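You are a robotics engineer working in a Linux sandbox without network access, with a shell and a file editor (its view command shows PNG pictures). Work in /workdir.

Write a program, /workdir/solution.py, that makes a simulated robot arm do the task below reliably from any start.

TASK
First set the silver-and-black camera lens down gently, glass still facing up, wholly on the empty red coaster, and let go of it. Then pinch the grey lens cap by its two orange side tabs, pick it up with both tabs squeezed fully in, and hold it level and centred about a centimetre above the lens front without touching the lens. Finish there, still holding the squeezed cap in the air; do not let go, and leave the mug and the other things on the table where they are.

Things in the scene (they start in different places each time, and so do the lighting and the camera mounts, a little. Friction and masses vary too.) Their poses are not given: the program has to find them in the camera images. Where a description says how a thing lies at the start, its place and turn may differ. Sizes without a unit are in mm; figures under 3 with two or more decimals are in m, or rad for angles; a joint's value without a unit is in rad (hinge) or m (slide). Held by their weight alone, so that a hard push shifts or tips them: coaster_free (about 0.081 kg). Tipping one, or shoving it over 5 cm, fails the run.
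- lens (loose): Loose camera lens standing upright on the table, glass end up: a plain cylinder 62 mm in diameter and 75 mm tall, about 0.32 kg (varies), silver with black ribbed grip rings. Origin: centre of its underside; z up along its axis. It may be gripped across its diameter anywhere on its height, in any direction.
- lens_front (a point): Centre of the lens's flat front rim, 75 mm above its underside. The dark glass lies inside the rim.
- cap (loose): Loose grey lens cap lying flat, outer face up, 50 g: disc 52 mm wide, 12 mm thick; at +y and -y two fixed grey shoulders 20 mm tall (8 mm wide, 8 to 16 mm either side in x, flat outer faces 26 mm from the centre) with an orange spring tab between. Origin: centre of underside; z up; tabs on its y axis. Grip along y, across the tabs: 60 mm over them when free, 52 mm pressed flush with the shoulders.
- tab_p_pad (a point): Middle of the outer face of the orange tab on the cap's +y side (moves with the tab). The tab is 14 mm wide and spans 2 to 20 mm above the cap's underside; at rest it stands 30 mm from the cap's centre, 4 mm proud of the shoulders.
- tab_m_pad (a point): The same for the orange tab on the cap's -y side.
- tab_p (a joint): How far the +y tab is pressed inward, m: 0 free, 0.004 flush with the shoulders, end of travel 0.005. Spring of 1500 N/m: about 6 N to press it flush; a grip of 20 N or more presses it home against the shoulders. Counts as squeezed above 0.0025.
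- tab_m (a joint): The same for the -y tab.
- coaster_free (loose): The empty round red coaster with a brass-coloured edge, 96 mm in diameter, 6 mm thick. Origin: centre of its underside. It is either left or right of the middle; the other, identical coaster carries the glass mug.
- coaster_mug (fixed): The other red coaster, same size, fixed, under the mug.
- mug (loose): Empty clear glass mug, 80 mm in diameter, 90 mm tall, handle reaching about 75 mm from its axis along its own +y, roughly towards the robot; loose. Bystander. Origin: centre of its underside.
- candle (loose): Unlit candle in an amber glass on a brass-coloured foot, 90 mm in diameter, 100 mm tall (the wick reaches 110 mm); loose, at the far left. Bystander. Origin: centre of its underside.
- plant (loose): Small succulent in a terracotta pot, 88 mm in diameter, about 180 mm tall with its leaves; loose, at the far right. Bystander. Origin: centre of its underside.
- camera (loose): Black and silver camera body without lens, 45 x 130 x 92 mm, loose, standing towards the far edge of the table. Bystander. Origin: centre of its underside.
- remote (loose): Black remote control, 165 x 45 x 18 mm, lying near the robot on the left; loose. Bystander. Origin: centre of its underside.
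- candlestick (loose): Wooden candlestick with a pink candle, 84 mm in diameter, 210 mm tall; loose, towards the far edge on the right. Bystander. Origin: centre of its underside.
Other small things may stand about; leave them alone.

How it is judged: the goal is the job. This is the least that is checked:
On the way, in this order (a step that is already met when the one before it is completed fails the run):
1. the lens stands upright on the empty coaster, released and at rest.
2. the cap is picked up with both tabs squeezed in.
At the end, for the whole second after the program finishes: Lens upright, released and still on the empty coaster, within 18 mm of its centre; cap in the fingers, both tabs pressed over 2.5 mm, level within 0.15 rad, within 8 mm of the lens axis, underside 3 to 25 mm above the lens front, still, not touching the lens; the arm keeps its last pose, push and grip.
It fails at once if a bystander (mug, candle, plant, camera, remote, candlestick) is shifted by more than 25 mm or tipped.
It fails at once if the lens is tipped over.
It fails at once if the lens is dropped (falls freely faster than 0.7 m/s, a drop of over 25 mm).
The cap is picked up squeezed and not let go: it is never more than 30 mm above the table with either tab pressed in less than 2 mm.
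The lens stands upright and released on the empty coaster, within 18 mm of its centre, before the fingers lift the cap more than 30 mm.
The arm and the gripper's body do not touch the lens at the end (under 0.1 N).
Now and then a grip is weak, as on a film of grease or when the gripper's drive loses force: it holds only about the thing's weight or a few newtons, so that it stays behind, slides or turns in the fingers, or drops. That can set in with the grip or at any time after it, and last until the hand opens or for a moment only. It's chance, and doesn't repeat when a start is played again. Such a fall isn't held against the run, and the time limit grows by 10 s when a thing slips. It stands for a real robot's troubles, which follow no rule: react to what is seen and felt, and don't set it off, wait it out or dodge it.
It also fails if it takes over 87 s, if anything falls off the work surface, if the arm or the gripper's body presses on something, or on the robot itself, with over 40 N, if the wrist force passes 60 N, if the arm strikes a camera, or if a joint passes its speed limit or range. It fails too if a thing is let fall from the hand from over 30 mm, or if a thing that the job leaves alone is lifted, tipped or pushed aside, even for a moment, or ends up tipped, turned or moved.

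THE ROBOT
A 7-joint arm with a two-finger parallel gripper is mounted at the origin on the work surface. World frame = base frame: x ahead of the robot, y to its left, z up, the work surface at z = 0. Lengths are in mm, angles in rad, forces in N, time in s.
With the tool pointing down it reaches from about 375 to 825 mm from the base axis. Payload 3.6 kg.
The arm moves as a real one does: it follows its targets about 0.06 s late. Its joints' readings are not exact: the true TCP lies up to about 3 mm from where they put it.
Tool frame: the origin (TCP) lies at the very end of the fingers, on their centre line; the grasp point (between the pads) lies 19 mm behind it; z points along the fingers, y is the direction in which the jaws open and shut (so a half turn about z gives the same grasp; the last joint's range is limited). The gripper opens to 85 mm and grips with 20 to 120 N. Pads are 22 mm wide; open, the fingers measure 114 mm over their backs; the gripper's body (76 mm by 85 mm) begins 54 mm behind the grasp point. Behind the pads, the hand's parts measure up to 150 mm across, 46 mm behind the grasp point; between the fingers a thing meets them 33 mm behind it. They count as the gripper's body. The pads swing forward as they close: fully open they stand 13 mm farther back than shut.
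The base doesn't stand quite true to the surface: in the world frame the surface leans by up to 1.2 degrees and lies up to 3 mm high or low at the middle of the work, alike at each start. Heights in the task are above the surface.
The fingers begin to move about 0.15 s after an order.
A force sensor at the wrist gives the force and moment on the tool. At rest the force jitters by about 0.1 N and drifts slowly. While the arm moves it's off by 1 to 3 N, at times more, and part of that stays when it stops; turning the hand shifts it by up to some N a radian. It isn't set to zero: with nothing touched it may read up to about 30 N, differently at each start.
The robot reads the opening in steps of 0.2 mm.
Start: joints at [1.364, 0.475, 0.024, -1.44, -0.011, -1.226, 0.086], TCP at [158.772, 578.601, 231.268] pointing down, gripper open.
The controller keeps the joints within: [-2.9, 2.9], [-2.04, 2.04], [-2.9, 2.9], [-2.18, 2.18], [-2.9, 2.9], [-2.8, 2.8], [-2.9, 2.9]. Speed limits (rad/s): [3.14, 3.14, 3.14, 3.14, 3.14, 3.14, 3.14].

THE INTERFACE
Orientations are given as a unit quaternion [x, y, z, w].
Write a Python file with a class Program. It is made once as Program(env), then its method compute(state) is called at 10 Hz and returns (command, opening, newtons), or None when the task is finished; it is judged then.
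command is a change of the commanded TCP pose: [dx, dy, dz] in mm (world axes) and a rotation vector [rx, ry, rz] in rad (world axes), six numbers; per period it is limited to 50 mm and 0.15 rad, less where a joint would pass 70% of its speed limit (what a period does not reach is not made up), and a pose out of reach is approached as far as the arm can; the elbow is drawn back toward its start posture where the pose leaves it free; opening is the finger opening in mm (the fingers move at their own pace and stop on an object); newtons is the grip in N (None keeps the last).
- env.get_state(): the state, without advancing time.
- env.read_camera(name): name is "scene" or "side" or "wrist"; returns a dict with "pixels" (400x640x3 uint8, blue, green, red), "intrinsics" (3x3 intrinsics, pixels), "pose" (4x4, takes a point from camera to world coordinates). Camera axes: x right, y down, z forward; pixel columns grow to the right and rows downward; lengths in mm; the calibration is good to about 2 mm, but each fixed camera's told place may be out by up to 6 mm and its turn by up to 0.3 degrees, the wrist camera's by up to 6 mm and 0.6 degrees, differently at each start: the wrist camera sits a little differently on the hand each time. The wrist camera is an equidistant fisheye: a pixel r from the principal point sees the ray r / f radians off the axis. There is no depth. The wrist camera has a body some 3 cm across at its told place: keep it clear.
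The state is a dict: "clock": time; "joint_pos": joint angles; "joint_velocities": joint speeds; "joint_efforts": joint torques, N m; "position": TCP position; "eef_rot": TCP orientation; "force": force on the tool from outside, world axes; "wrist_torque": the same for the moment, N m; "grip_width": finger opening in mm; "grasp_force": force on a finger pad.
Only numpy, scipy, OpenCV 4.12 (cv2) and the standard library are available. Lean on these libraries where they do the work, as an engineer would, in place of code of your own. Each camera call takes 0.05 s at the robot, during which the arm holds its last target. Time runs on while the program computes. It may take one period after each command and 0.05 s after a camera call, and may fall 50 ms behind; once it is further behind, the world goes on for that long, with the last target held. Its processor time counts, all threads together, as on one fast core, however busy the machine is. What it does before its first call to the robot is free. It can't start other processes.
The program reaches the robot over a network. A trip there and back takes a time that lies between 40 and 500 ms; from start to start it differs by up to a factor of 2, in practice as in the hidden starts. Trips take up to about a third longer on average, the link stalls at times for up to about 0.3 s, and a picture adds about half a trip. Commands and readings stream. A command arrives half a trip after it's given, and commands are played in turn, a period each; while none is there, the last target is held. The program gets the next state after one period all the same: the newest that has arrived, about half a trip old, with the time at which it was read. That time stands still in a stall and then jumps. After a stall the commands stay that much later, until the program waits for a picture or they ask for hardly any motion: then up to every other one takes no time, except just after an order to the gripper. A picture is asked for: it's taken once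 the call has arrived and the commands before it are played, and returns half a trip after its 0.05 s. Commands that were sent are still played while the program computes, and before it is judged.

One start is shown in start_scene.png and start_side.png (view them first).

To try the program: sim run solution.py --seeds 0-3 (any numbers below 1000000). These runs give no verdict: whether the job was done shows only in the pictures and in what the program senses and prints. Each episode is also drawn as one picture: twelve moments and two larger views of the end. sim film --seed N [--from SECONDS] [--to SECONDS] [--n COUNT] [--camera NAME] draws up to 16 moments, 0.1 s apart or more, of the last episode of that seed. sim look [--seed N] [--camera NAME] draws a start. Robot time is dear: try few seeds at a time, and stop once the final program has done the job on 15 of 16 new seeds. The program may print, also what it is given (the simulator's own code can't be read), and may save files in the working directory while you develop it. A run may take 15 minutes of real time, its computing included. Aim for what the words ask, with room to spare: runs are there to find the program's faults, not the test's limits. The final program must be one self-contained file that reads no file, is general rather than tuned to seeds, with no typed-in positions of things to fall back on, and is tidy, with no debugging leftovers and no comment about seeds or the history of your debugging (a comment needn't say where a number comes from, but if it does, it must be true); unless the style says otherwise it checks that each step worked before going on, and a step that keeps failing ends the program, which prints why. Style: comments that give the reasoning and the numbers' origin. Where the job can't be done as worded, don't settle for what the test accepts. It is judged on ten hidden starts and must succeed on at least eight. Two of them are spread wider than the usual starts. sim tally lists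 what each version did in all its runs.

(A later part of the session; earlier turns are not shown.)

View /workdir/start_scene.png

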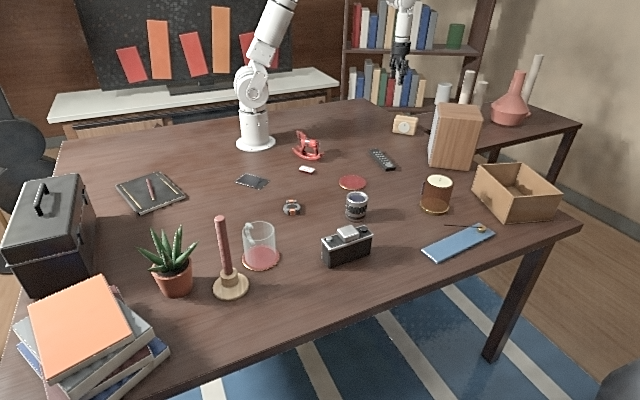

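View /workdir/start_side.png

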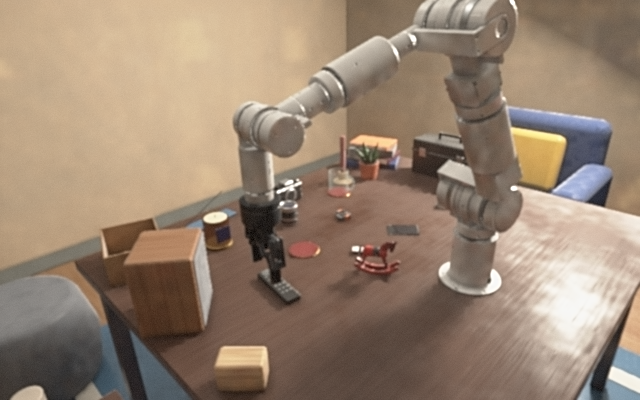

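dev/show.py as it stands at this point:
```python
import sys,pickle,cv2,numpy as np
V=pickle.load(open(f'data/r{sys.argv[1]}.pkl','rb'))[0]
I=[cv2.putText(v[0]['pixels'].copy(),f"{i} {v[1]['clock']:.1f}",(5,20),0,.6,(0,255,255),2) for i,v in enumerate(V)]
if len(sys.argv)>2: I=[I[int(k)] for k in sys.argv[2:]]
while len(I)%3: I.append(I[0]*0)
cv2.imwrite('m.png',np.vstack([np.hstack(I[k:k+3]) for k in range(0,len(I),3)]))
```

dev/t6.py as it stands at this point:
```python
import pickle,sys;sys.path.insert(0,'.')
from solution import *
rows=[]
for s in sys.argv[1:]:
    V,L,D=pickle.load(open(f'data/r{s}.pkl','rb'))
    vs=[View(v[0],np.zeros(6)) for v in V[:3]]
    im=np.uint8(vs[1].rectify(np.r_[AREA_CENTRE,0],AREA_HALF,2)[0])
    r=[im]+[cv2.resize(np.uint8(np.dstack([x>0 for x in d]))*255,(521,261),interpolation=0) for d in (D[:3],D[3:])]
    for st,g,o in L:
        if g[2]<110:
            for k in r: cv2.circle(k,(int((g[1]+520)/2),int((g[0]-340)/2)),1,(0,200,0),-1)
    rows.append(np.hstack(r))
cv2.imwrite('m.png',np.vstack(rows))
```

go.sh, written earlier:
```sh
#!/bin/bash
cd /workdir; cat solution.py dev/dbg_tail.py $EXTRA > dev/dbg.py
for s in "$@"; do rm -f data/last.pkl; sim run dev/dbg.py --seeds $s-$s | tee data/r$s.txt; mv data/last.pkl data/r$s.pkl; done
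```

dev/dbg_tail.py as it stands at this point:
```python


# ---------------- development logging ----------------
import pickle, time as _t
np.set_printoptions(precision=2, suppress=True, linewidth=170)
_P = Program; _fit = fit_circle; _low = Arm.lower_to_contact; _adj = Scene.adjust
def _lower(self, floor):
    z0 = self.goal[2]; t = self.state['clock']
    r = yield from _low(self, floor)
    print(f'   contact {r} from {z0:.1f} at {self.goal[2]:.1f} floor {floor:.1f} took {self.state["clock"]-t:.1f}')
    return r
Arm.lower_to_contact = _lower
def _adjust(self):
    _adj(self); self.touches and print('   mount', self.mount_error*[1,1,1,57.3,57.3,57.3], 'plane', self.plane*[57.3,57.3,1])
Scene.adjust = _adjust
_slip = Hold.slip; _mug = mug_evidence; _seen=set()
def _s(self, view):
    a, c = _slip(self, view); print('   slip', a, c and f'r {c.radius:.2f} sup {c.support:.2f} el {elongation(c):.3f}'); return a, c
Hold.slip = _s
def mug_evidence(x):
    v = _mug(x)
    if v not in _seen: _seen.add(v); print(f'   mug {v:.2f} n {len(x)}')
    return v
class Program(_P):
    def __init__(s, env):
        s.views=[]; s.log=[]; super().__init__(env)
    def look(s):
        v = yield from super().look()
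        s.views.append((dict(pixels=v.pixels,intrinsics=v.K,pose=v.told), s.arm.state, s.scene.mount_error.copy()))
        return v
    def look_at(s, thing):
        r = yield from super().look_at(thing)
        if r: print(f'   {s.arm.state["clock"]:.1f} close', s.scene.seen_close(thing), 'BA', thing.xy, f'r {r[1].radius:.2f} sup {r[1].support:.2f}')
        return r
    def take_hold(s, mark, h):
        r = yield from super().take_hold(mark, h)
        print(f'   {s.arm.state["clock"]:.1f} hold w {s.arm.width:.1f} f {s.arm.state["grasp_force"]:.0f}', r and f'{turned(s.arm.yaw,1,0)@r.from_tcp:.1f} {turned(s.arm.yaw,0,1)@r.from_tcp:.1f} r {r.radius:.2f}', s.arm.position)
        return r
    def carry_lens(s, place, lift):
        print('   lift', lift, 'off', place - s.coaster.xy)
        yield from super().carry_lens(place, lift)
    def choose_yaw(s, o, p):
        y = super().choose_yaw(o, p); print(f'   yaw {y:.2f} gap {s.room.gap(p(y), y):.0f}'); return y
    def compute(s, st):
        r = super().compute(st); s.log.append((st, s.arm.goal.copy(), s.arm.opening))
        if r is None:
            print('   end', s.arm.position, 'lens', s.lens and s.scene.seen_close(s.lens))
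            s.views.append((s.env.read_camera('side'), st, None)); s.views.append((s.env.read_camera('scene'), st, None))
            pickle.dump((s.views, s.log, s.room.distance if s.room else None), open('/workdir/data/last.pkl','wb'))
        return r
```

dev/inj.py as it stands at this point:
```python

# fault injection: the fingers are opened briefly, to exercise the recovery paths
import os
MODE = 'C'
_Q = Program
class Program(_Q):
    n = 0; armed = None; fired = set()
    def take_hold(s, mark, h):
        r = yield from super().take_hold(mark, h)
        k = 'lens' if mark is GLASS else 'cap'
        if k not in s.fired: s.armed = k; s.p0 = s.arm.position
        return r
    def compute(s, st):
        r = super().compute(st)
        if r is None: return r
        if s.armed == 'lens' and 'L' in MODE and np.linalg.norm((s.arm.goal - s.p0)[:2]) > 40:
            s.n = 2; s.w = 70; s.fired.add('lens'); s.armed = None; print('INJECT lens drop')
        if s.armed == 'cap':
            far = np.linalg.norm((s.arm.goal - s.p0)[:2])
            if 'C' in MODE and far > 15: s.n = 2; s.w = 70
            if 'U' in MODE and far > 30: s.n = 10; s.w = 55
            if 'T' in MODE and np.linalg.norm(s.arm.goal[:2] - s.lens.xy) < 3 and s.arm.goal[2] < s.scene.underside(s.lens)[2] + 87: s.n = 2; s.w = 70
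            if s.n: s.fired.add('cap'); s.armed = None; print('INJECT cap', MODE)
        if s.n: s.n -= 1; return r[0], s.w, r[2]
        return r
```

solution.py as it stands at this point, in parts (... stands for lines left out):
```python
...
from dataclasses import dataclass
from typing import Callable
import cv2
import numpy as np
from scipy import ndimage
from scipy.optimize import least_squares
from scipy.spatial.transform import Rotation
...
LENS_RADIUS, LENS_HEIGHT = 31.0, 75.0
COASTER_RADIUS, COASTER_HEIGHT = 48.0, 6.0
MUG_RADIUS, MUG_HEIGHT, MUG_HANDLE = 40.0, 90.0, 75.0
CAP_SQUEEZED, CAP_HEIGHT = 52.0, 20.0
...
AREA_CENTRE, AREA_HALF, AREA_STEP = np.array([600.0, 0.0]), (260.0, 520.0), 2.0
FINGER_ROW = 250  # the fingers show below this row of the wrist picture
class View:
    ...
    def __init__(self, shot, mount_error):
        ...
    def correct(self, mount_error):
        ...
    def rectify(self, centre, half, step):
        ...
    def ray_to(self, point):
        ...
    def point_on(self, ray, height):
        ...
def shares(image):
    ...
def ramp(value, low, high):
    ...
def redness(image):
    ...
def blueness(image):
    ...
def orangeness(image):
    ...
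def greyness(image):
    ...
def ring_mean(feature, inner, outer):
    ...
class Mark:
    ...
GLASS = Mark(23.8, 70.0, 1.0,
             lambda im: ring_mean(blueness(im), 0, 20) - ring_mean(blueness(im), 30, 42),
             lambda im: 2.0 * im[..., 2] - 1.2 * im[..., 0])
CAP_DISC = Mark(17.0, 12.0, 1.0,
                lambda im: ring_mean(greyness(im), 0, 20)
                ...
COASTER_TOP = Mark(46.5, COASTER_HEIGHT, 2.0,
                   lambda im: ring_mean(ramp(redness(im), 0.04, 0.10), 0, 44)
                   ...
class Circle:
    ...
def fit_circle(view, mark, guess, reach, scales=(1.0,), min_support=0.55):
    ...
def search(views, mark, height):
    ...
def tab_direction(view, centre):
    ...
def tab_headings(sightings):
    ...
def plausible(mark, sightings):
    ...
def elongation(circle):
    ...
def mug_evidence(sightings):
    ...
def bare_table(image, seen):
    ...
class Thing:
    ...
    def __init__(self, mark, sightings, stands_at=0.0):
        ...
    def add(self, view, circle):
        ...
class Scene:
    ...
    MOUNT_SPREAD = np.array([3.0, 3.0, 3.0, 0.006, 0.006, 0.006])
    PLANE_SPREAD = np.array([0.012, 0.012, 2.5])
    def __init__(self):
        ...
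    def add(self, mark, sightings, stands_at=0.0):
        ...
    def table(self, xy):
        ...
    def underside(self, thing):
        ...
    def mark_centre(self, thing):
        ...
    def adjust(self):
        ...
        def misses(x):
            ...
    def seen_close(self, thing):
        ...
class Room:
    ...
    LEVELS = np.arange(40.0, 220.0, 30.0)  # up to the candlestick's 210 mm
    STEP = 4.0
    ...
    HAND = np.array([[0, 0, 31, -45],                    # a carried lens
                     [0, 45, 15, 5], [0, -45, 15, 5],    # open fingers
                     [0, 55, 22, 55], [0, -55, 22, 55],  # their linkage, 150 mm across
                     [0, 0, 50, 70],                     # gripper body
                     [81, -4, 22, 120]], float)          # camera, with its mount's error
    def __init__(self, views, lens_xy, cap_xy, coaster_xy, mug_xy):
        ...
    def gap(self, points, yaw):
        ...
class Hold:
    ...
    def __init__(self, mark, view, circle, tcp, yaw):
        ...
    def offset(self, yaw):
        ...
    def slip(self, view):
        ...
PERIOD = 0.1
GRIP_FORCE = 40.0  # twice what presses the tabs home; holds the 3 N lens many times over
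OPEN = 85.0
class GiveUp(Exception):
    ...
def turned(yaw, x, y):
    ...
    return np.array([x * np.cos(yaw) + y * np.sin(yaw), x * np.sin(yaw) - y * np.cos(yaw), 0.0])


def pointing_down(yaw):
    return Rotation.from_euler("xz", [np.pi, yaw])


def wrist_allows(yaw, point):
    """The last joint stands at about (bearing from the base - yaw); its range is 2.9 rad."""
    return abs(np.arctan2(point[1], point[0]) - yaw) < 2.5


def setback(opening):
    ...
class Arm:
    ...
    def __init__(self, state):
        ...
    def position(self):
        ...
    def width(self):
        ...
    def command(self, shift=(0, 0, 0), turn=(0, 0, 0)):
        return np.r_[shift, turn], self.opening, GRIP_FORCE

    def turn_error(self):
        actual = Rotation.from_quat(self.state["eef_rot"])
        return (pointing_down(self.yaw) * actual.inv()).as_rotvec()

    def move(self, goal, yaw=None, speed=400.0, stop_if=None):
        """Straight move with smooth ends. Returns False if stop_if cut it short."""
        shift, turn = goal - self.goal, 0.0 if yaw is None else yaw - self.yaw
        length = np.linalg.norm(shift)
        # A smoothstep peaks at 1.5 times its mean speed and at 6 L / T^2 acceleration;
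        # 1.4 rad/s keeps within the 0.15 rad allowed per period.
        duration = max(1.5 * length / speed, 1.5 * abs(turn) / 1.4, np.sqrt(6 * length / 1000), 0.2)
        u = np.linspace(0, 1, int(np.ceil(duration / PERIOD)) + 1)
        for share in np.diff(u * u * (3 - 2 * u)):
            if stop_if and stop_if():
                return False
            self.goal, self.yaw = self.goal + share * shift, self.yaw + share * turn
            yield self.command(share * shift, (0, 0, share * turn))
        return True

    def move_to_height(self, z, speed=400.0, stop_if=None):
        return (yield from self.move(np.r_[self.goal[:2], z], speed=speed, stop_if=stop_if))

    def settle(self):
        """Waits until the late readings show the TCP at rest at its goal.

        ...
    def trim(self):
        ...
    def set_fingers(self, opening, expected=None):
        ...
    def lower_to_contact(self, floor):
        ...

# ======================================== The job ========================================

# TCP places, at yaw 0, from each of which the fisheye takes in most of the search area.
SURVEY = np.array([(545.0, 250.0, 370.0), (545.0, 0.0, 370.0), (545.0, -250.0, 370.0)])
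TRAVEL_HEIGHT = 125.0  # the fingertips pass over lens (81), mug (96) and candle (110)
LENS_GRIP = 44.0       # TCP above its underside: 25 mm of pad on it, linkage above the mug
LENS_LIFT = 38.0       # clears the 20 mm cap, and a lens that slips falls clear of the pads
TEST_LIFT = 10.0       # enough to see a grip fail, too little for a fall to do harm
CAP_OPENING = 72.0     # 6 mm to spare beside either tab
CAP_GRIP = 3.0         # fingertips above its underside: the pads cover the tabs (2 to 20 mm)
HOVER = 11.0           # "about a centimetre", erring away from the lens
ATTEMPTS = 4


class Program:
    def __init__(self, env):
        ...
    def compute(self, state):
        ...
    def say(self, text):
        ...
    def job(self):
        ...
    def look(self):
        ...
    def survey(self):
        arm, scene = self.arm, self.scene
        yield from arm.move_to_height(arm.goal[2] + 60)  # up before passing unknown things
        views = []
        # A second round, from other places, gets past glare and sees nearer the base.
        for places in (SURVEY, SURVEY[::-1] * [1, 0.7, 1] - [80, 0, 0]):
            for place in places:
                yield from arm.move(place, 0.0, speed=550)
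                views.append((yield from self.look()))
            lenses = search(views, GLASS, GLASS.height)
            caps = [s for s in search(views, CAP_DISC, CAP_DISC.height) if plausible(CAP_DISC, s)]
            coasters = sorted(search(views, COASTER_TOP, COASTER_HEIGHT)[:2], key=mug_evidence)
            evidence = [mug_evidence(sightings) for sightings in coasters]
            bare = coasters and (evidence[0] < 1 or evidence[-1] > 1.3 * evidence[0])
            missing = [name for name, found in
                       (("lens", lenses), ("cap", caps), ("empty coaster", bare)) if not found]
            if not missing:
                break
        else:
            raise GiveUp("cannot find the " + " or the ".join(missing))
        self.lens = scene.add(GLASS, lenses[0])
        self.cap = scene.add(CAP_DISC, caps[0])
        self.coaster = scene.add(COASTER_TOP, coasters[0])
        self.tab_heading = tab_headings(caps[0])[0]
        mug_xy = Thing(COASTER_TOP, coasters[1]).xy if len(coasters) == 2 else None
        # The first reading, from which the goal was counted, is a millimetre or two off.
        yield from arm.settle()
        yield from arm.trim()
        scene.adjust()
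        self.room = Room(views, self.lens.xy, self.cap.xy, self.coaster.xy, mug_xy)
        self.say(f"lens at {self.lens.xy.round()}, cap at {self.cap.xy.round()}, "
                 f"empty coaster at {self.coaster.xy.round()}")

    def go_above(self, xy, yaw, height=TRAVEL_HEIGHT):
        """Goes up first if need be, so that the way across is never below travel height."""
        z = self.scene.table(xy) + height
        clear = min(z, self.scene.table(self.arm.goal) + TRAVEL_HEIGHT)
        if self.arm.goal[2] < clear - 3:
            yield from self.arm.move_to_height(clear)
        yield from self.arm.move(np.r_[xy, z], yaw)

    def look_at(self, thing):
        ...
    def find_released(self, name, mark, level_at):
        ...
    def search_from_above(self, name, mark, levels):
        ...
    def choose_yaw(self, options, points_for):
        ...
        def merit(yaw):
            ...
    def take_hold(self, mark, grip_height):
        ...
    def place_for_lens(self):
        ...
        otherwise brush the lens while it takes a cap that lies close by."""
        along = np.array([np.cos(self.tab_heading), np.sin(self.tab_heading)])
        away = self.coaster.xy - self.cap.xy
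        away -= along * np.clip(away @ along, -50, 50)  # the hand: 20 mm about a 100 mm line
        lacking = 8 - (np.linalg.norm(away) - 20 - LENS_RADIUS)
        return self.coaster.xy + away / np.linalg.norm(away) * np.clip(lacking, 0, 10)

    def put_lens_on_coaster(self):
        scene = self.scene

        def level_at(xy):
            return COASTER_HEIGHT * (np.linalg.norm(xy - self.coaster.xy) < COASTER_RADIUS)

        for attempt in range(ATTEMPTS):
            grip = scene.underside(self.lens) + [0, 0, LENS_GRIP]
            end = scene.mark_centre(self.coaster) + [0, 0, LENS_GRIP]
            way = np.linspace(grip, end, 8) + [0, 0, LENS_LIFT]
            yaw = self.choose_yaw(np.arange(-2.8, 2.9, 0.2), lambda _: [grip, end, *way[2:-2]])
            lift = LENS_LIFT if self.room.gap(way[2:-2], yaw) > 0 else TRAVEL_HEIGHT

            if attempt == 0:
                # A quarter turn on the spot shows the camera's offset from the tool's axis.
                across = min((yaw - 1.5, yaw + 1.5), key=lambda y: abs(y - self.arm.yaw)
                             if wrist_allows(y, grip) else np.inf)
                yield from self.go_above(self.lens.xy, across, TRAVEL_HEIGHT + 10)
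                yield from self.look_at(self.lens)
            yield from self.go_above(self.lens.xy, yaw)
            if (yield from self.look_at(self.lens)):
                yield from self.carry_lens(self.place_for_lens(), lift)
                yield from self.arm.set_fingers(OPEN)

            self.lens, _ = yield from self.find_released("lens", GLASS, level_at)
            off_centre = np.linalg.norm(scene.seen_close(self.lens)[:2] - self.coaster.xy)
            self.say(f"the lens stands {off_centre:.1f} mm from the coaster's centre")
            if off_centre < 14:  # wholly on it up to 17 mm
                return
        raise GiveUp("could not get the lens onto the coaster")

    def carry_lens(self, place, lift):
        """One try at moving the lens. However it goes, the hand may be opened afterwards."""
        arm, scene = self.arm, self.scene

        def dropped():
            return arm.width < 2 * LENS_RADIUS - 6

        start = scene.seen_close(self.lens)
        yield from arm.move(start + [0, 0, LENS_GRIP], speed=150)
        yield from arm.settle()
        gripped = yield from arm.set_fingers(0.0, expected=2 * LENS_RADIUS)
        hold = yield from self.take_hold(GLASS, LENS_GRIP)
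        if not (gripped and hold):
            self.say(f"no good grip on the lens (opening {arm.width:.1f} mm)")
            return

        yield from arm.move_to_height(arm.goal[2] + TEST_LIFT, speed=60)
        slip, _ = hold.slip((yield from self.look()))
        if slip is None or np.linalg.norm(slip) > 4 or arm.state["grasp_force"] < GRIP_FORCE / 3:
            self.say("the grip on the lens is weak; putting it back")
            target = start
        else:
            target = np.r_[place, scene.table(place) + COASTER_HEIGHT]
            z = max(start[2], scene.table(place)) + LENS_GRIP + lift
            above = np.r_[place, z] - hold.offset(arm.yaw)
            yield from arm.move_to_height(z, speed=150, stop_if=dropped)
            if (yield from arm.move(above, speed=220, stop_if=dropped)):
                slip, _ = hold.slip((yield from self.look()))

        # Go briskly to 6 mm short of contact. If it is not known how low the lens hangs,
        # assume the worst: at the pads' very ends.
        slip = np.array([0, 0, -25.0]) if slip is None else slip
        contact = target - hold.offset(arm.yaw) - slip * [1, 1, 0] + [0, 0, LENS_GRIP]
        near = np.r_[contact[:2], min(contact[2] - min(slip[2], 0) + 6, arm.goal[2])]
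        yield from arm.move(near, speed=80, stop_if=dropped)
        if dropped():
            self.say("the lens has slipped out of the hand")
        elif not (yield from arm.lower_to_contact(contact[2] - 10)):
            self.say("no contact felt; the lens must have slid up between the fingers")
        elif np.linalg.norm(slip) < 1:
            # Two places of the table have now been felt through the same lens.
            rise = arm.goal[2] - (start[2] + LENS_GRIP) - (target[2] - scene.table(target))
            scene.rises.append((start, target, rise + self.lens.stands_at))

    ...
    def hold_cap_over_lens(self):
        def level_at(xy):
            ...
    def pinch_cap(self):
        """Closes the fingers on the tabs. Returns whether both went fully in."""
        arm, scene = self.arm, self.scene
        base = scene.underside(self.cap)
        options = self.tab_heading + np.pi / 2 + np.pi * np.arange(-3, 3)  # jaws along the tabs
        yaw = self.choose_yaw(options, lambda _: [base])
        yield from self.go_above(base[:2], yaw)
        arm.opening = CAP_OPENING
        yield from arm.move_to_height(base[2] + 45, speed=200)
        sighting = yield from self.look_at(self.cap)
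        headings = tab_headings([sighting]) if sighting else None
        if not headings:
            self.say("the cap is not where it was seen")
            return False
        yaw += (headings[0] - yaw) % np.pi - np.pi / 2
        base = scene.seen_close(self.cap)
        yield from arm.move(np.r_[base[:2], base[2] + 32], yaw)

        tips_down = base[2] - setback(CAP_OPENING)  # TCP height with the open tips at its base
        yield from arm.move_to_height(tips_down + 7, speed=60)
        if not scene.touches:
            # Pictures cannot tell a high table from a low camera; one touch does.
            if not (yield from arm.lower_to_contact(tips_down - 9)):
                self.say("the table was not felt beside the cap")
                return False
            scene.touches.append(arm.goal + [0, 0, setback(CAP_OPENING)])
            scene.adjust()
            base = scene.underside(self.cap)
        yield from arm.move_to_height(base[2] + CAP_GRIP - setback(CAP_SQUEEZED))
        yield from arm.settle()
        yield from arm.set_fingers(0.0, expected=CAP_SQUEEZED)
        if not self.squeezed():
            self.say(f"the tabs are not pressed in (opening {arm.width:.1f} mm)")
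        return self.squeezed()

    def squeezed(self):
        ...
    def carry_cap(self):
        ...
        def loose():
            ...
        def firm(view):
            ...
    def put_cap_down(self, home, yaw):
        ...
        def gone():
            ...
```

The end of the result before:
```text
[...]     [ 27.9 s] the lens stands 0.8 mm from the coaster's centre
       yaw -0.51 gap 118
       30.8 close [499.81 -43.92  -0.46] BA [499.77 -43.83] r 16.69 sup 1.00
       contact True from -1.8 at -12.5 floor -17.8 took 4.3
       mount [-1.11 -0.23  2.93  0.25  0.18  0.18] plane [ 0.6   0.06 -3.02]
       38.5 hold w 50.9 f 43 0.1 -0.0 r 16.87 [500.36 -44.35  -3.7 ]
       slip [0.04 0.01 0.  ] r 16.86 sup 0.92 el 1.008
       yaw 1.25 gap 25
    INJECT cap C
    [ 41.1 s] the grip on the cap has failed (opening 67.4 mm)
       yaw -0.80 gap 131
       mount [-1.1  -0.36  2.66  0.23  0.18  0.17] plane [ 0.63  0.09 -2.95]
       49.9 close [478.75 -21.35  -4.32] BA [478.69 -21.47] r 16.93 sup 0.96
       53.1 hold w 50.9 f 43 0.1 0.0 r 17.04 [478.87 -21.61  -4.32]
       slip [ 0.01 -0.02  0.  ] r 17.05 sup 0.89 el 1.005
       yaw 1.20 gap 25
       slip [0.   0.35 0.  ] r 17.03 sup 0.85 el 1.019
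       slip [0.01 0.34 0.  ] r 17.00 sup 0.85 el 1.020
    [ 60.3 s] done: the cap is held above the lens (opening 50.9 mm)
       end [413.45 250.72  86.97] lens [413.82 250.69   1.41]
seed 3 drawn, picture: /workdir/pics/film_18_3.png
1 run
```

```bash
cd /workdir; sim film --seed 12 --from 17.6 --to 19.6 --n 16 --camera wrist; python3 dev/show.py 12 7 8 9 10 11 12
```

View /workdir/m.png

```text
picture: /workdir/pics/part_0_12.png
```

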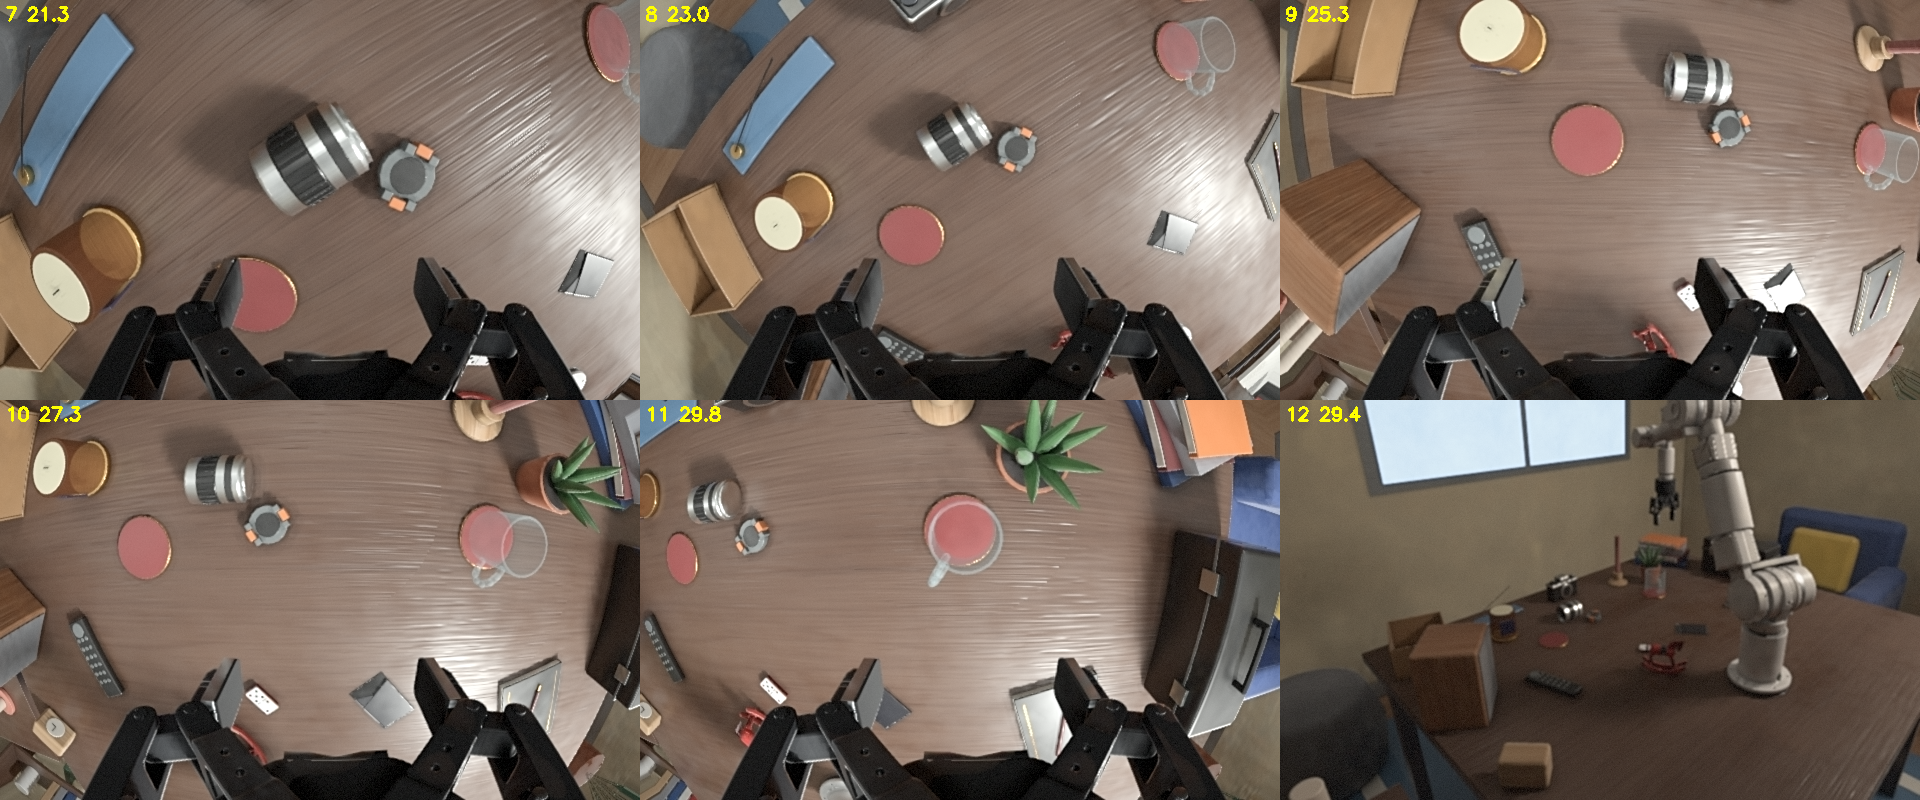

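View /workdir/pics/part_0_12.png

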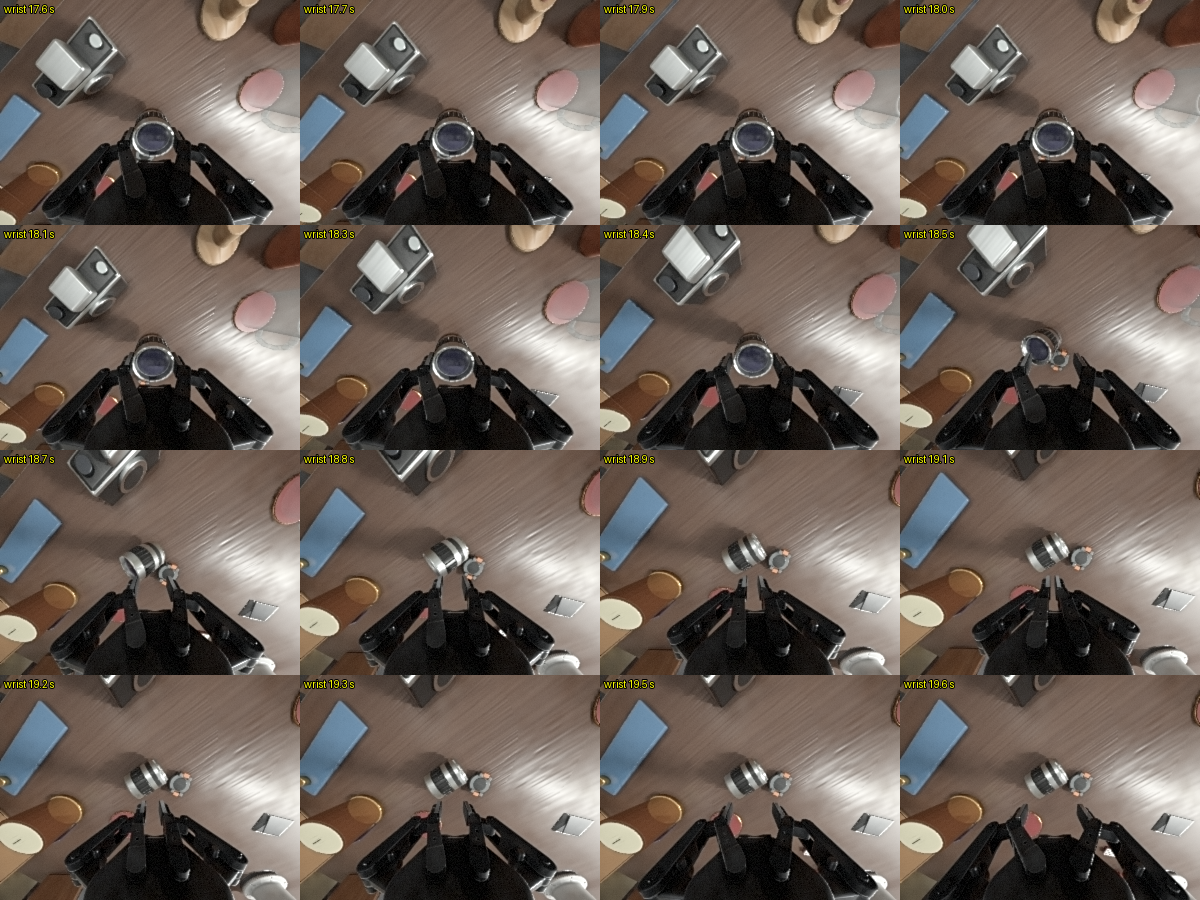

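```bash
cd /workdir; python3 - <<'E'
s=open('solution.py').read()
def rep(a,b):
    global s
    assert s.count(a)==1,(s.count(a),a)
    s=s.replace(a,b)
def between(a,b,new):
    global s
    i=s.index(a);j=s.index(b,i) if b else len(s)
    s=s[:i]+new+s[j:]
between("    def move(self, goal","    def move_to_height",'''    def move(self, goal, yaw=None, speed=400.0, stop_if=None, bow=0.0):
        """Moves along a line or an arc, with smooth ends. Returns False if stop_if cut it short."""
        turn = 0.0 if yaw is None else yaw - self.yaw
        length = np.hypot(np.linalg.norm(goal - self.goal), 2.5 * bow)
        # A smoothstep peaks at 1.5 times its mean speed and at 6 L / T^2 acceleration;
        # 1.4 rad/s keeps within the 0.15 rad allowed per period.
        duration = max(1.5 * length / speed, 1.5 * abs(turn) / 1.4, np.sqrt(6 * length / 1000), 0.2)
        u = np.linspace(0, 1, int(np.ceil(duration / PERIOD)) + 1)
        done = u * u * (3 - 2 * u)
        for shift, share in zip(np.diff(arc(self.goal, goal, bow, done), axis=0), np.diff(done)):
            if stop_if and stop_if():
                return False
            self.goal, self.yaw = self.goal + shift, self.yaw + share * turn
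            yield self.command(shift, (0, 0, share * turn))
        return True

''')
rep('''def wrist_allows(''','''def arc(start, end, bow, shares):
    """Points at shares (0..1) of a way whose middle lies bow to the left of the straight line."""
    left = np.cross([0, 0, 1], end - start)
    left /= max(np.linalg.norm(left), 1e-9)
    return start + np.outer(shares, end - start) + np.outer(4 * bow * shares * (1 - shares), left)


def wrist_allows(''')
between("            grip = scene.underside(self.lens) + [0","            if attempt == 0:",'''            yaw, bow, lift = self.plan_carry()
''')
rep("if wrist_allows(y, grip) else","if wrist_allows(y, self.lens.xy) else")
rep("self.carry_lens(self.place_for_lens(), lift)","self.carry_lens(self.place_for_lens(), bow, lift)")
rep("def carry_lens(self, place, lift)","def carry_lens(self, place, bow, lift)")
rep("arm.move(above, speed=220, stop_if=dropped)","arm.move(above, speed=200, stop_if=dropped, bow=bow)")
rep('''    def put_lens_on_coaster(self):''','''    def plan_carry(self):
        """Returns the hand's yaw, and the bow and height of the lens's way to the coaster.

        A lens that slips onto the cap topples, so the way bends round the cap where there
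        is room. Only if no low way is free does it lead over the obstacles."""
        ends = [self.scene.underside(self.lens) + [0, 0, LENS_GRIP],
                self.scene.mark_centre(self.coaster) + [0, 0, LENS_GRIP]]
        yaw = self.choose_yaw(np.arange(-2.8, 2.9, 0.2), lambda _: ends)
        options = []
        for bow in np.arange(-150, 151, 15):
            way = arc(*ends, bow, np.linspace(0.1, 0.9, 17)) + [0, 0, LENS_LIFT]
            reach = np.linalg.norm(way[:, :2], axis=1)
            if self.room.gap(way, yaw) > 5 and (bow == 0 or 400 < reach.min() < reach.max() < 780):
                # 80 mm between the centres leaves 20 mm between the lens and the tabs.
                past_cap = np.linalg.norm(way[:, :2] - self.cap.xy, axis=1).min()
                options.append((min(past_cap, 80) - 0.05 * abs(bow), bow))
        return (yaw, max(options)[1], LENS_LIFT) if options else (yaw, 0.0, TRAVEL_HEIGHT)

    def put_lens_on_coaster(self):''')
rep("LENS_LIFT = 38.0       # clears the 20 mm cap, and a lens that slips falls clear of the pads","LENS_LIFT = 38.0       # clears the 20 mm cap, and a lens that slips is not dragged along")
open('solution.py','w').write(s)
t=open('dev/dbg_tail.py').read()
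t=t.replace("place, lift","place, bow, lift").replace("print('   lift', lift,","print('   lift', lift, 'bow', bow,")
open('dev/dbg_tail.py','w').write(t)
E
for m in "LU 12" "L 24"; do set -- $m; sed "s/@MODE@/$1/" dev/inject.py > dev/inj.py; EXTRA=dev/inj.py dev/go.sh $2; done; python3 dev/t6.py 12 24
```

View /workdir/m.png

```text
seed 12: ran (31.98 s, 0.65 s of it while the program computed)
  peaks (forces smoothed over 0.04 s; joint_speed as a share of its limit): {'wrist_N': 5.25, 'joint_speed': 0.38}
  printed:
       mug 1.53 n 3
       mug 0.36 n 2
    [  8.9 s] lens at [680.  -6.], cap at [596.  74.], empty coaster at [573. 272.]
       yaw -0.60 gap 34
       11.1 close [680.19  -3.54   0.78] BA [680.12  -3.62] r 23.77 sup 1.00
       13.5 close [680.27  -5.59   0.54] BA [680.05  -5.4 ] r 23.83 sup 0.94
       lift 38.0 bow -30 off [0. 0.]
       16.1 hold w 60.7 f 44 -0.0 0.2 r 23.89 [680.17  -5.82  44.51]
       slip [-0.   -0.01  0.  ] r 23.89 sup 0.90 el 1.007
    INJECT lens drop
    [ 18.8 s] the lens has slipped out of the hand
    [ 30.0 s] giving up: the lens is no longer seen the right way up
       end [ 545.88 -250.45  278.95] lens [680.27  -5.59   0.54]
seed 12 drawn, picture: /workdir/pics/film_19_12.png
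1 run
seed 24: ran (32.28 s, 0.72 s of it while the program computed)
  peaks (forces smoothed over 0.04 s; joint_speed as a share of its limit): {'wrist_N': 5.89, 'joint_speed': 0.37}
  printed:
       mug 0.31 n 3
       mug 1.38 n 3
    [  8.6 s] lens at [577.  20.], cap at [505. -70.], empty coaster at [431. 306.]
       yaw -0.40 gap 29
       10.9 close [571.84  16.79  -1.3 ] BA [572.02  16.72] r 23.51 sup 1.00
       13.3 close [572.8   15.02  -1.57] BA [572.47  15.17] r 23.67 sup 0.90
       lift 38.0 bow 0 off [0. 0.]
       16.1 hold w 60.7 f 44 0.3 -0.1 r 23.64 [572.9   15.    42.41]
       slip [ 0.02 -0.01  0.  ] r 23.65 sup 0.86 el 1.016
    INJECT lens drop
    [ 18.9 s] the lens has slipped out of the hand
    [ 30.1 s] giving up: the lens is no longer seen the right way up
       end [ 545.91 -250.06  277.92] lens [572.8   15.02  -1.57]
seed 24 drawn, picture: /workdir/pics/film_20_24.png
1 run
```

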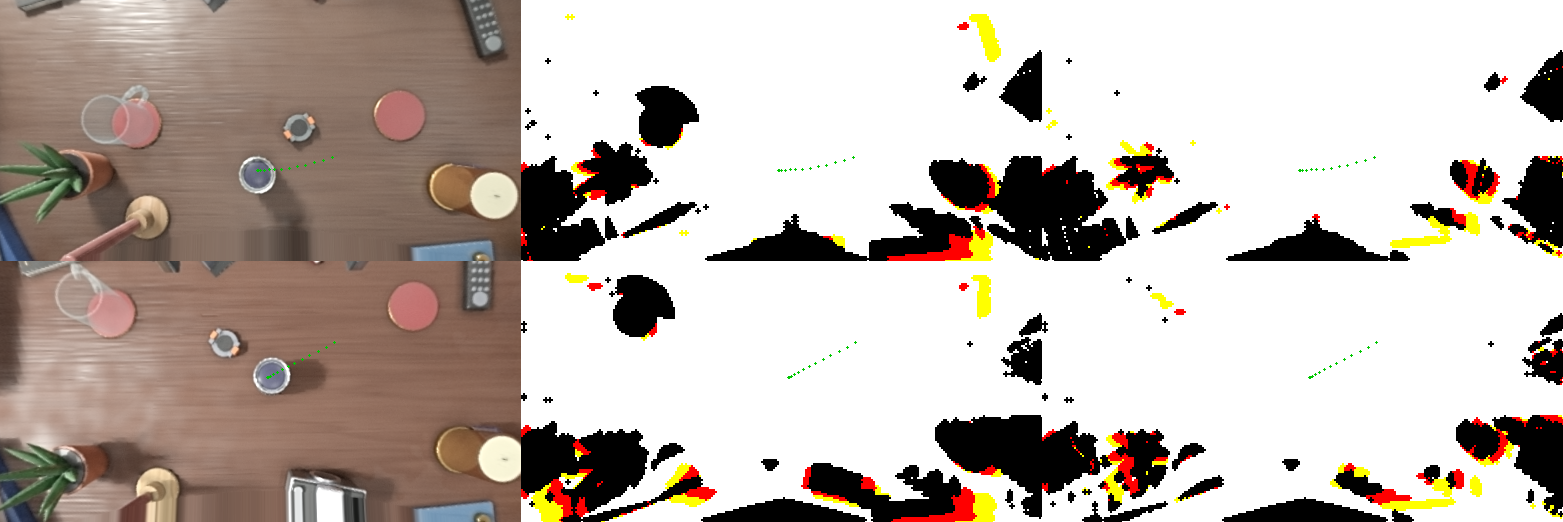

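```bash
cd /workdir; sim film --seed 24 --from 18.0 --to 19.1 --n 12 --camera wrist;  sim film --seed 24 --from 18.0 --to 19.1 --n 12 --camera side; python3 dev/show.py 24 7 8 9; ls -t pics | head -2
```

View /workdir/m.png

```text
picture: /workdir/pics/part_1_24.png
picture: /workdir/pics/part_2_24.png
part_2_24.png
part_1_24.png
```

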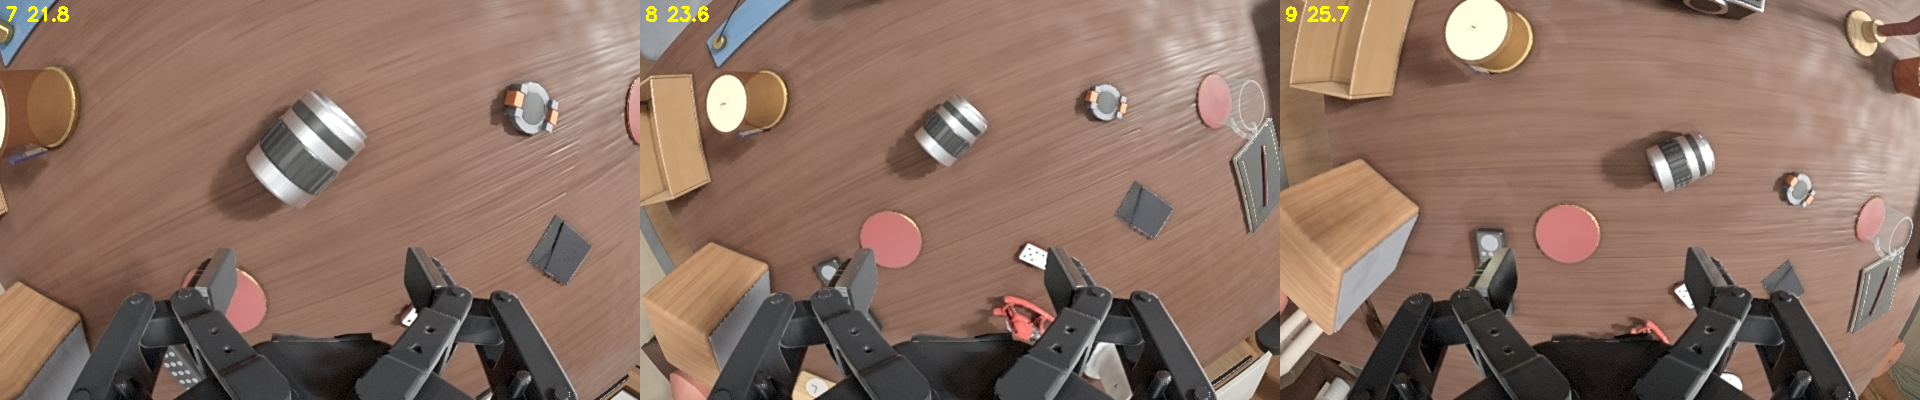

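View /workdir/pics/part_1_24.png

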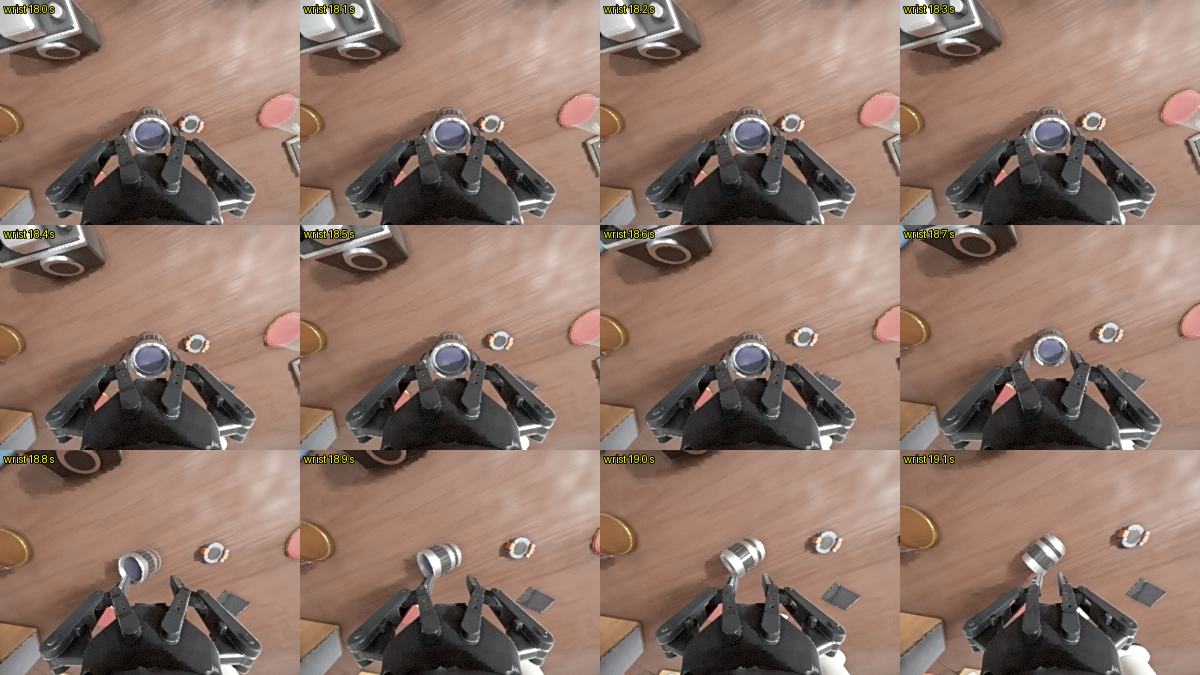

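```bash
cd /workdir; python3 - <<'E'
s=open('solution.py').read()
def rep(a,b):
    global s
    assert s.count(a)==1,(s.count(a),a)
    s=s.replace(a,b)
def between(a,b,new):
    global s
    i=s.index(a);j=s.index(b,i) if b else len(s)
    s=s[:i]+new+s[j:]
between("        # A smoothstep peaks","        for shift, share in",'''        # Steady speed between two ramps of at most 0.7 m/s2; 1.2 rad/s keeps within the
        # 0.15 rad allowed per period.
        cruise = max(length / speed, abs(turn) / 1.2, PERIOD)
        ramps = max(min(speed, np.sqrt(700 * length)) / 700, min(abs(turn), 0.4), 0.3)
        rate = np.convolve(*(np.ones(int(np.ceil(t / PERIOD))) for t in (cruise, ramps)))
        done = np.r_[0, np.cumsum(rate) / rate.sum()]
''')
rep("arm.move(above, speed=200,","arm.move(above, speed=CARRY_SPEED,")
rep("TEST_LIFT = 10.0 ","CARRY_SPEED = 70.0     # slow: a lens that is let fall at 200 mm/s topples\nTEST_LIFT = 10.0 ")
rep("self.arm.move(np.r_[xy, z], yaw)","self.arm.move(np.r_[xy, z], yaw, speed=300)")
rep("arm.move(place, 0.0, speed=550)","arm.move(place, 0.0, speed=450)")
rep("LENS_GRIP], speed=150)","LENS_GRIP], speed=120)")
rep("arm.move_to_height(z, speed=150, stop_if=dropped)","arm.move_to_height(z, speed=70, stop_if=dropped)")
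rep("arm.move(near, speed=80,","arm.move(near, speed=50,")
rep("tips_down + 7, speed=60","tips_down + 7, speed=50")
open('solution.py','w').write(s)
E
sed -i "s/s.n = 2; s.w = 70; s.fired.add('lens')/s.n = 2; s.w = 64; s.fired.add('lens')/" dev/inject.py
for m in "LU 12" "L 24"; do set -- $m; sed "s/@MODE@/$1/" dev/inject.py > dev/inj.py; EXTRA=dev/inj.py dev/go.sh $2; done
```

```text
seed 12: ran (79.89 s, 0.57 s of it while the program computed)
  peaks (forces smoothed over 0.04 s; joint_speed as a share of its limit): {'wrist_N': 11.55, 'joint_speed': 0.41}
  printed:
       mug 0.31 n 3
       mug 1.56 n 3
    [  8.0 s] lens at [680.  -6.], cap at [596.  73.], empty coaster at [573. 272.]
       yaw -1.60 gap 23
       10.4 close [682.64  -6.81   0.61] BA [682.32  -6.79] r 23.77 sup 1.00
       12.7 close [679.73  -5.8    0.51] BA [679.82  -5.78] r 23.80 sup 0.99
       lift 38.0 bow -45 off [0. 0.]
       15.4 hold w 60.5 f 44 -0.2 0.5 r 23.86 [679.79  -5.9   44.44]
       slip [-0.02  0.01  0.  ] r 23.85 sup 0.97 el 1.015
    INJECT lens drop
    [ 18.5 s] the lens has slipped out of the hand
    [ 24.7 s] the lens stands 260.7 mm from the coaster's centre
       yaw -1.40 gap 9
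       25.8 close [695.12  42.66   0.99] BA [695.08  42.66] r 23.84 sup 1.00
       lift 38.0 bow -15 off [0. 0.]
       28.5 hold w 60.7 f 43 0.2 0.6 r 23.79 [695.21  42.55  45.21]
       slip [ 0.06 -0.08  0.  ] r 23.75 sup 0.94 el 1.014
       slip [ 0.06 -0.06  0.  ] r 23.76 sup 1.00 el 1.014
       contact True from 59.8 at 50.7 floor 43.8 took 3.6
    [ 42.0 s] the lens stands 0.9 mm from the coaster's centre
       yaw 0.55 gap 105
       45.6 close [595.44  73.17   0.88] BA [595.46  73.2 ] r 16.87 sup 0.94
       contact True from -0.5 at -10.6 floor -16.5 took 5.2
       mount [-0.43  0.66  4.7   0.2   0.28  0.04] plane [ 0.03 -0.02 -2.18]
       53.9 hold w 50.9 f 42 0.4 0.3 r 17.05 [595.97  73.21  -1.33]
       slip [ 0.02 -0.01  0.  ] r 17.06 sup 0.81 el 1.045
       yaw 1.30 gap 35
    INJECT cap LU
    [ 56.4 s] the grip on the cap has failed (opening 55.0 mm)
       contact True from 12.8 at -1.5 floor -4.2 took 5.8
       yaw 0.55 gap 105
       mount [-0.43  0.66  4.69  0.2   0.28  0.04] plane [ 0.03 -0.02 -2.18]
       68.3 close [595.68  73.18  -2.21] BA [595.69  73.22] r 17.03 sup 0.94
       71.6 hold w 50.9 f 44 0.4 0.4 r 17.19 [595.31  72.95  -2.59]
       slip [0.01 0.07 0.  ] r 17.11 sup 0.81 el 1.047
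       yaw 1.30 gap 37
       slip [0.19 0.2  0.  ] r 16.93 sup 0.86 el 1.021
       slip [0.17 0.23 0.  ] r 16.92 sup 0.86 el 1.020
    [ 78.0 s] done: the cap is held above the lens (opening 50.9 mm)
       end [571.66 272.69  89.18] lens [571.83 272.8    3.72]
seed 12 drawn, picture: /workdir/pics/film_21_12.png
1 run
seed 24: ran (62.83 s, 0.62 s of it while the program computed)
  peaks (forces smoothed over 0.04 s; joint_speed as a share of its limit): {'wrist_N': 12.99, 'joint_speed': 0.39}
  printed:
       mug 0.31 n 3
       mug 1.37 n 3
    [  8.3 s] lens at [577.  19.], cap at [506. -70.], empty coaster at [431. 306.]
       yaw -1.40 gap 35
       10.7 close [577.05  19.6   -1.4 ] BA [577.02  19.57] r 23.56 sup 0.89
       13.1 close [572.53  14.65  -1.52] BA [572.5  14.9] r 23.63 sup 0.92
       lift 38.0 bow 0 off [0. 0.]
       15.9 hold w 60.7 f 44 0.2 -0.0 r 23.69 [572.44  14.5   42.44]
       slip [-0.   -0.03  0.  ] r 23.68 sup 0.85 el 1.018
    INJECT lens drop
    [ 19.1 s] the lens has slipped out of the hand
    [ 25.7 s] the lens stands 278.0 mm from the coaster's centre
       yaw -1.40 gap 36
       26.8 close [557.75  56.9   -1.55] BA [557.74  56.92] r 23.68 sup 0.96
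       lift 38.0 bow 0 off [0. 0.]
       29.6 hold w 60.7 f 43 0.4 -0.0 r 23.73 [558.08  56.94  42.62]
       slip [-0.02 -0.09  0.  ] r 23.68 sup 0.83 el 1.010
       slip [ 0.04 -0.06  0.  ] r 23.66 sup 0.92 el 1.009
       contact True from 55.0 at 48.2 floor 39.0 took 3.2
    [ 42.8 s] the lens stands 0.3 mm from the coaster's centre
       yaw -0.63 gap 75
       46.0 close [500.4  -74.93  -2.2 ] BA [500.35 -74.92] r 16.65 sup 1.00
       contact True from -3.5 at -12.7 floor -19.5 took 4.0
       mount [ 3.58  4.29  0.2  -0.06  0.16  0.25] plane [ 0.37  0.15 -3.52]
       53.6 hold w 50.9 f 42 0.0 -0.2 r 16.80 [501.02 -75.07  -4.  ]
       slip [-0.02 -0.03  0.  ] r 16.83 sup 0.90 el 1.009
       yaw 1.38 gap 30
       slip [0.04 0.21 0.  ] r 16.91 sup 0.79 el 1.027
       slip [0.02 0.22 0.  ] r 16.91 sup 0.81 el 1.023
    [ 60.7 s] done: the cap is held above the lens (opening 50.9 mm)
       end [425.4  302.61  87.64] lens [425.6  302.33   2.14]
seed 24 drawn, picture: /workdir/pics/film_22_24.png
1 run
```

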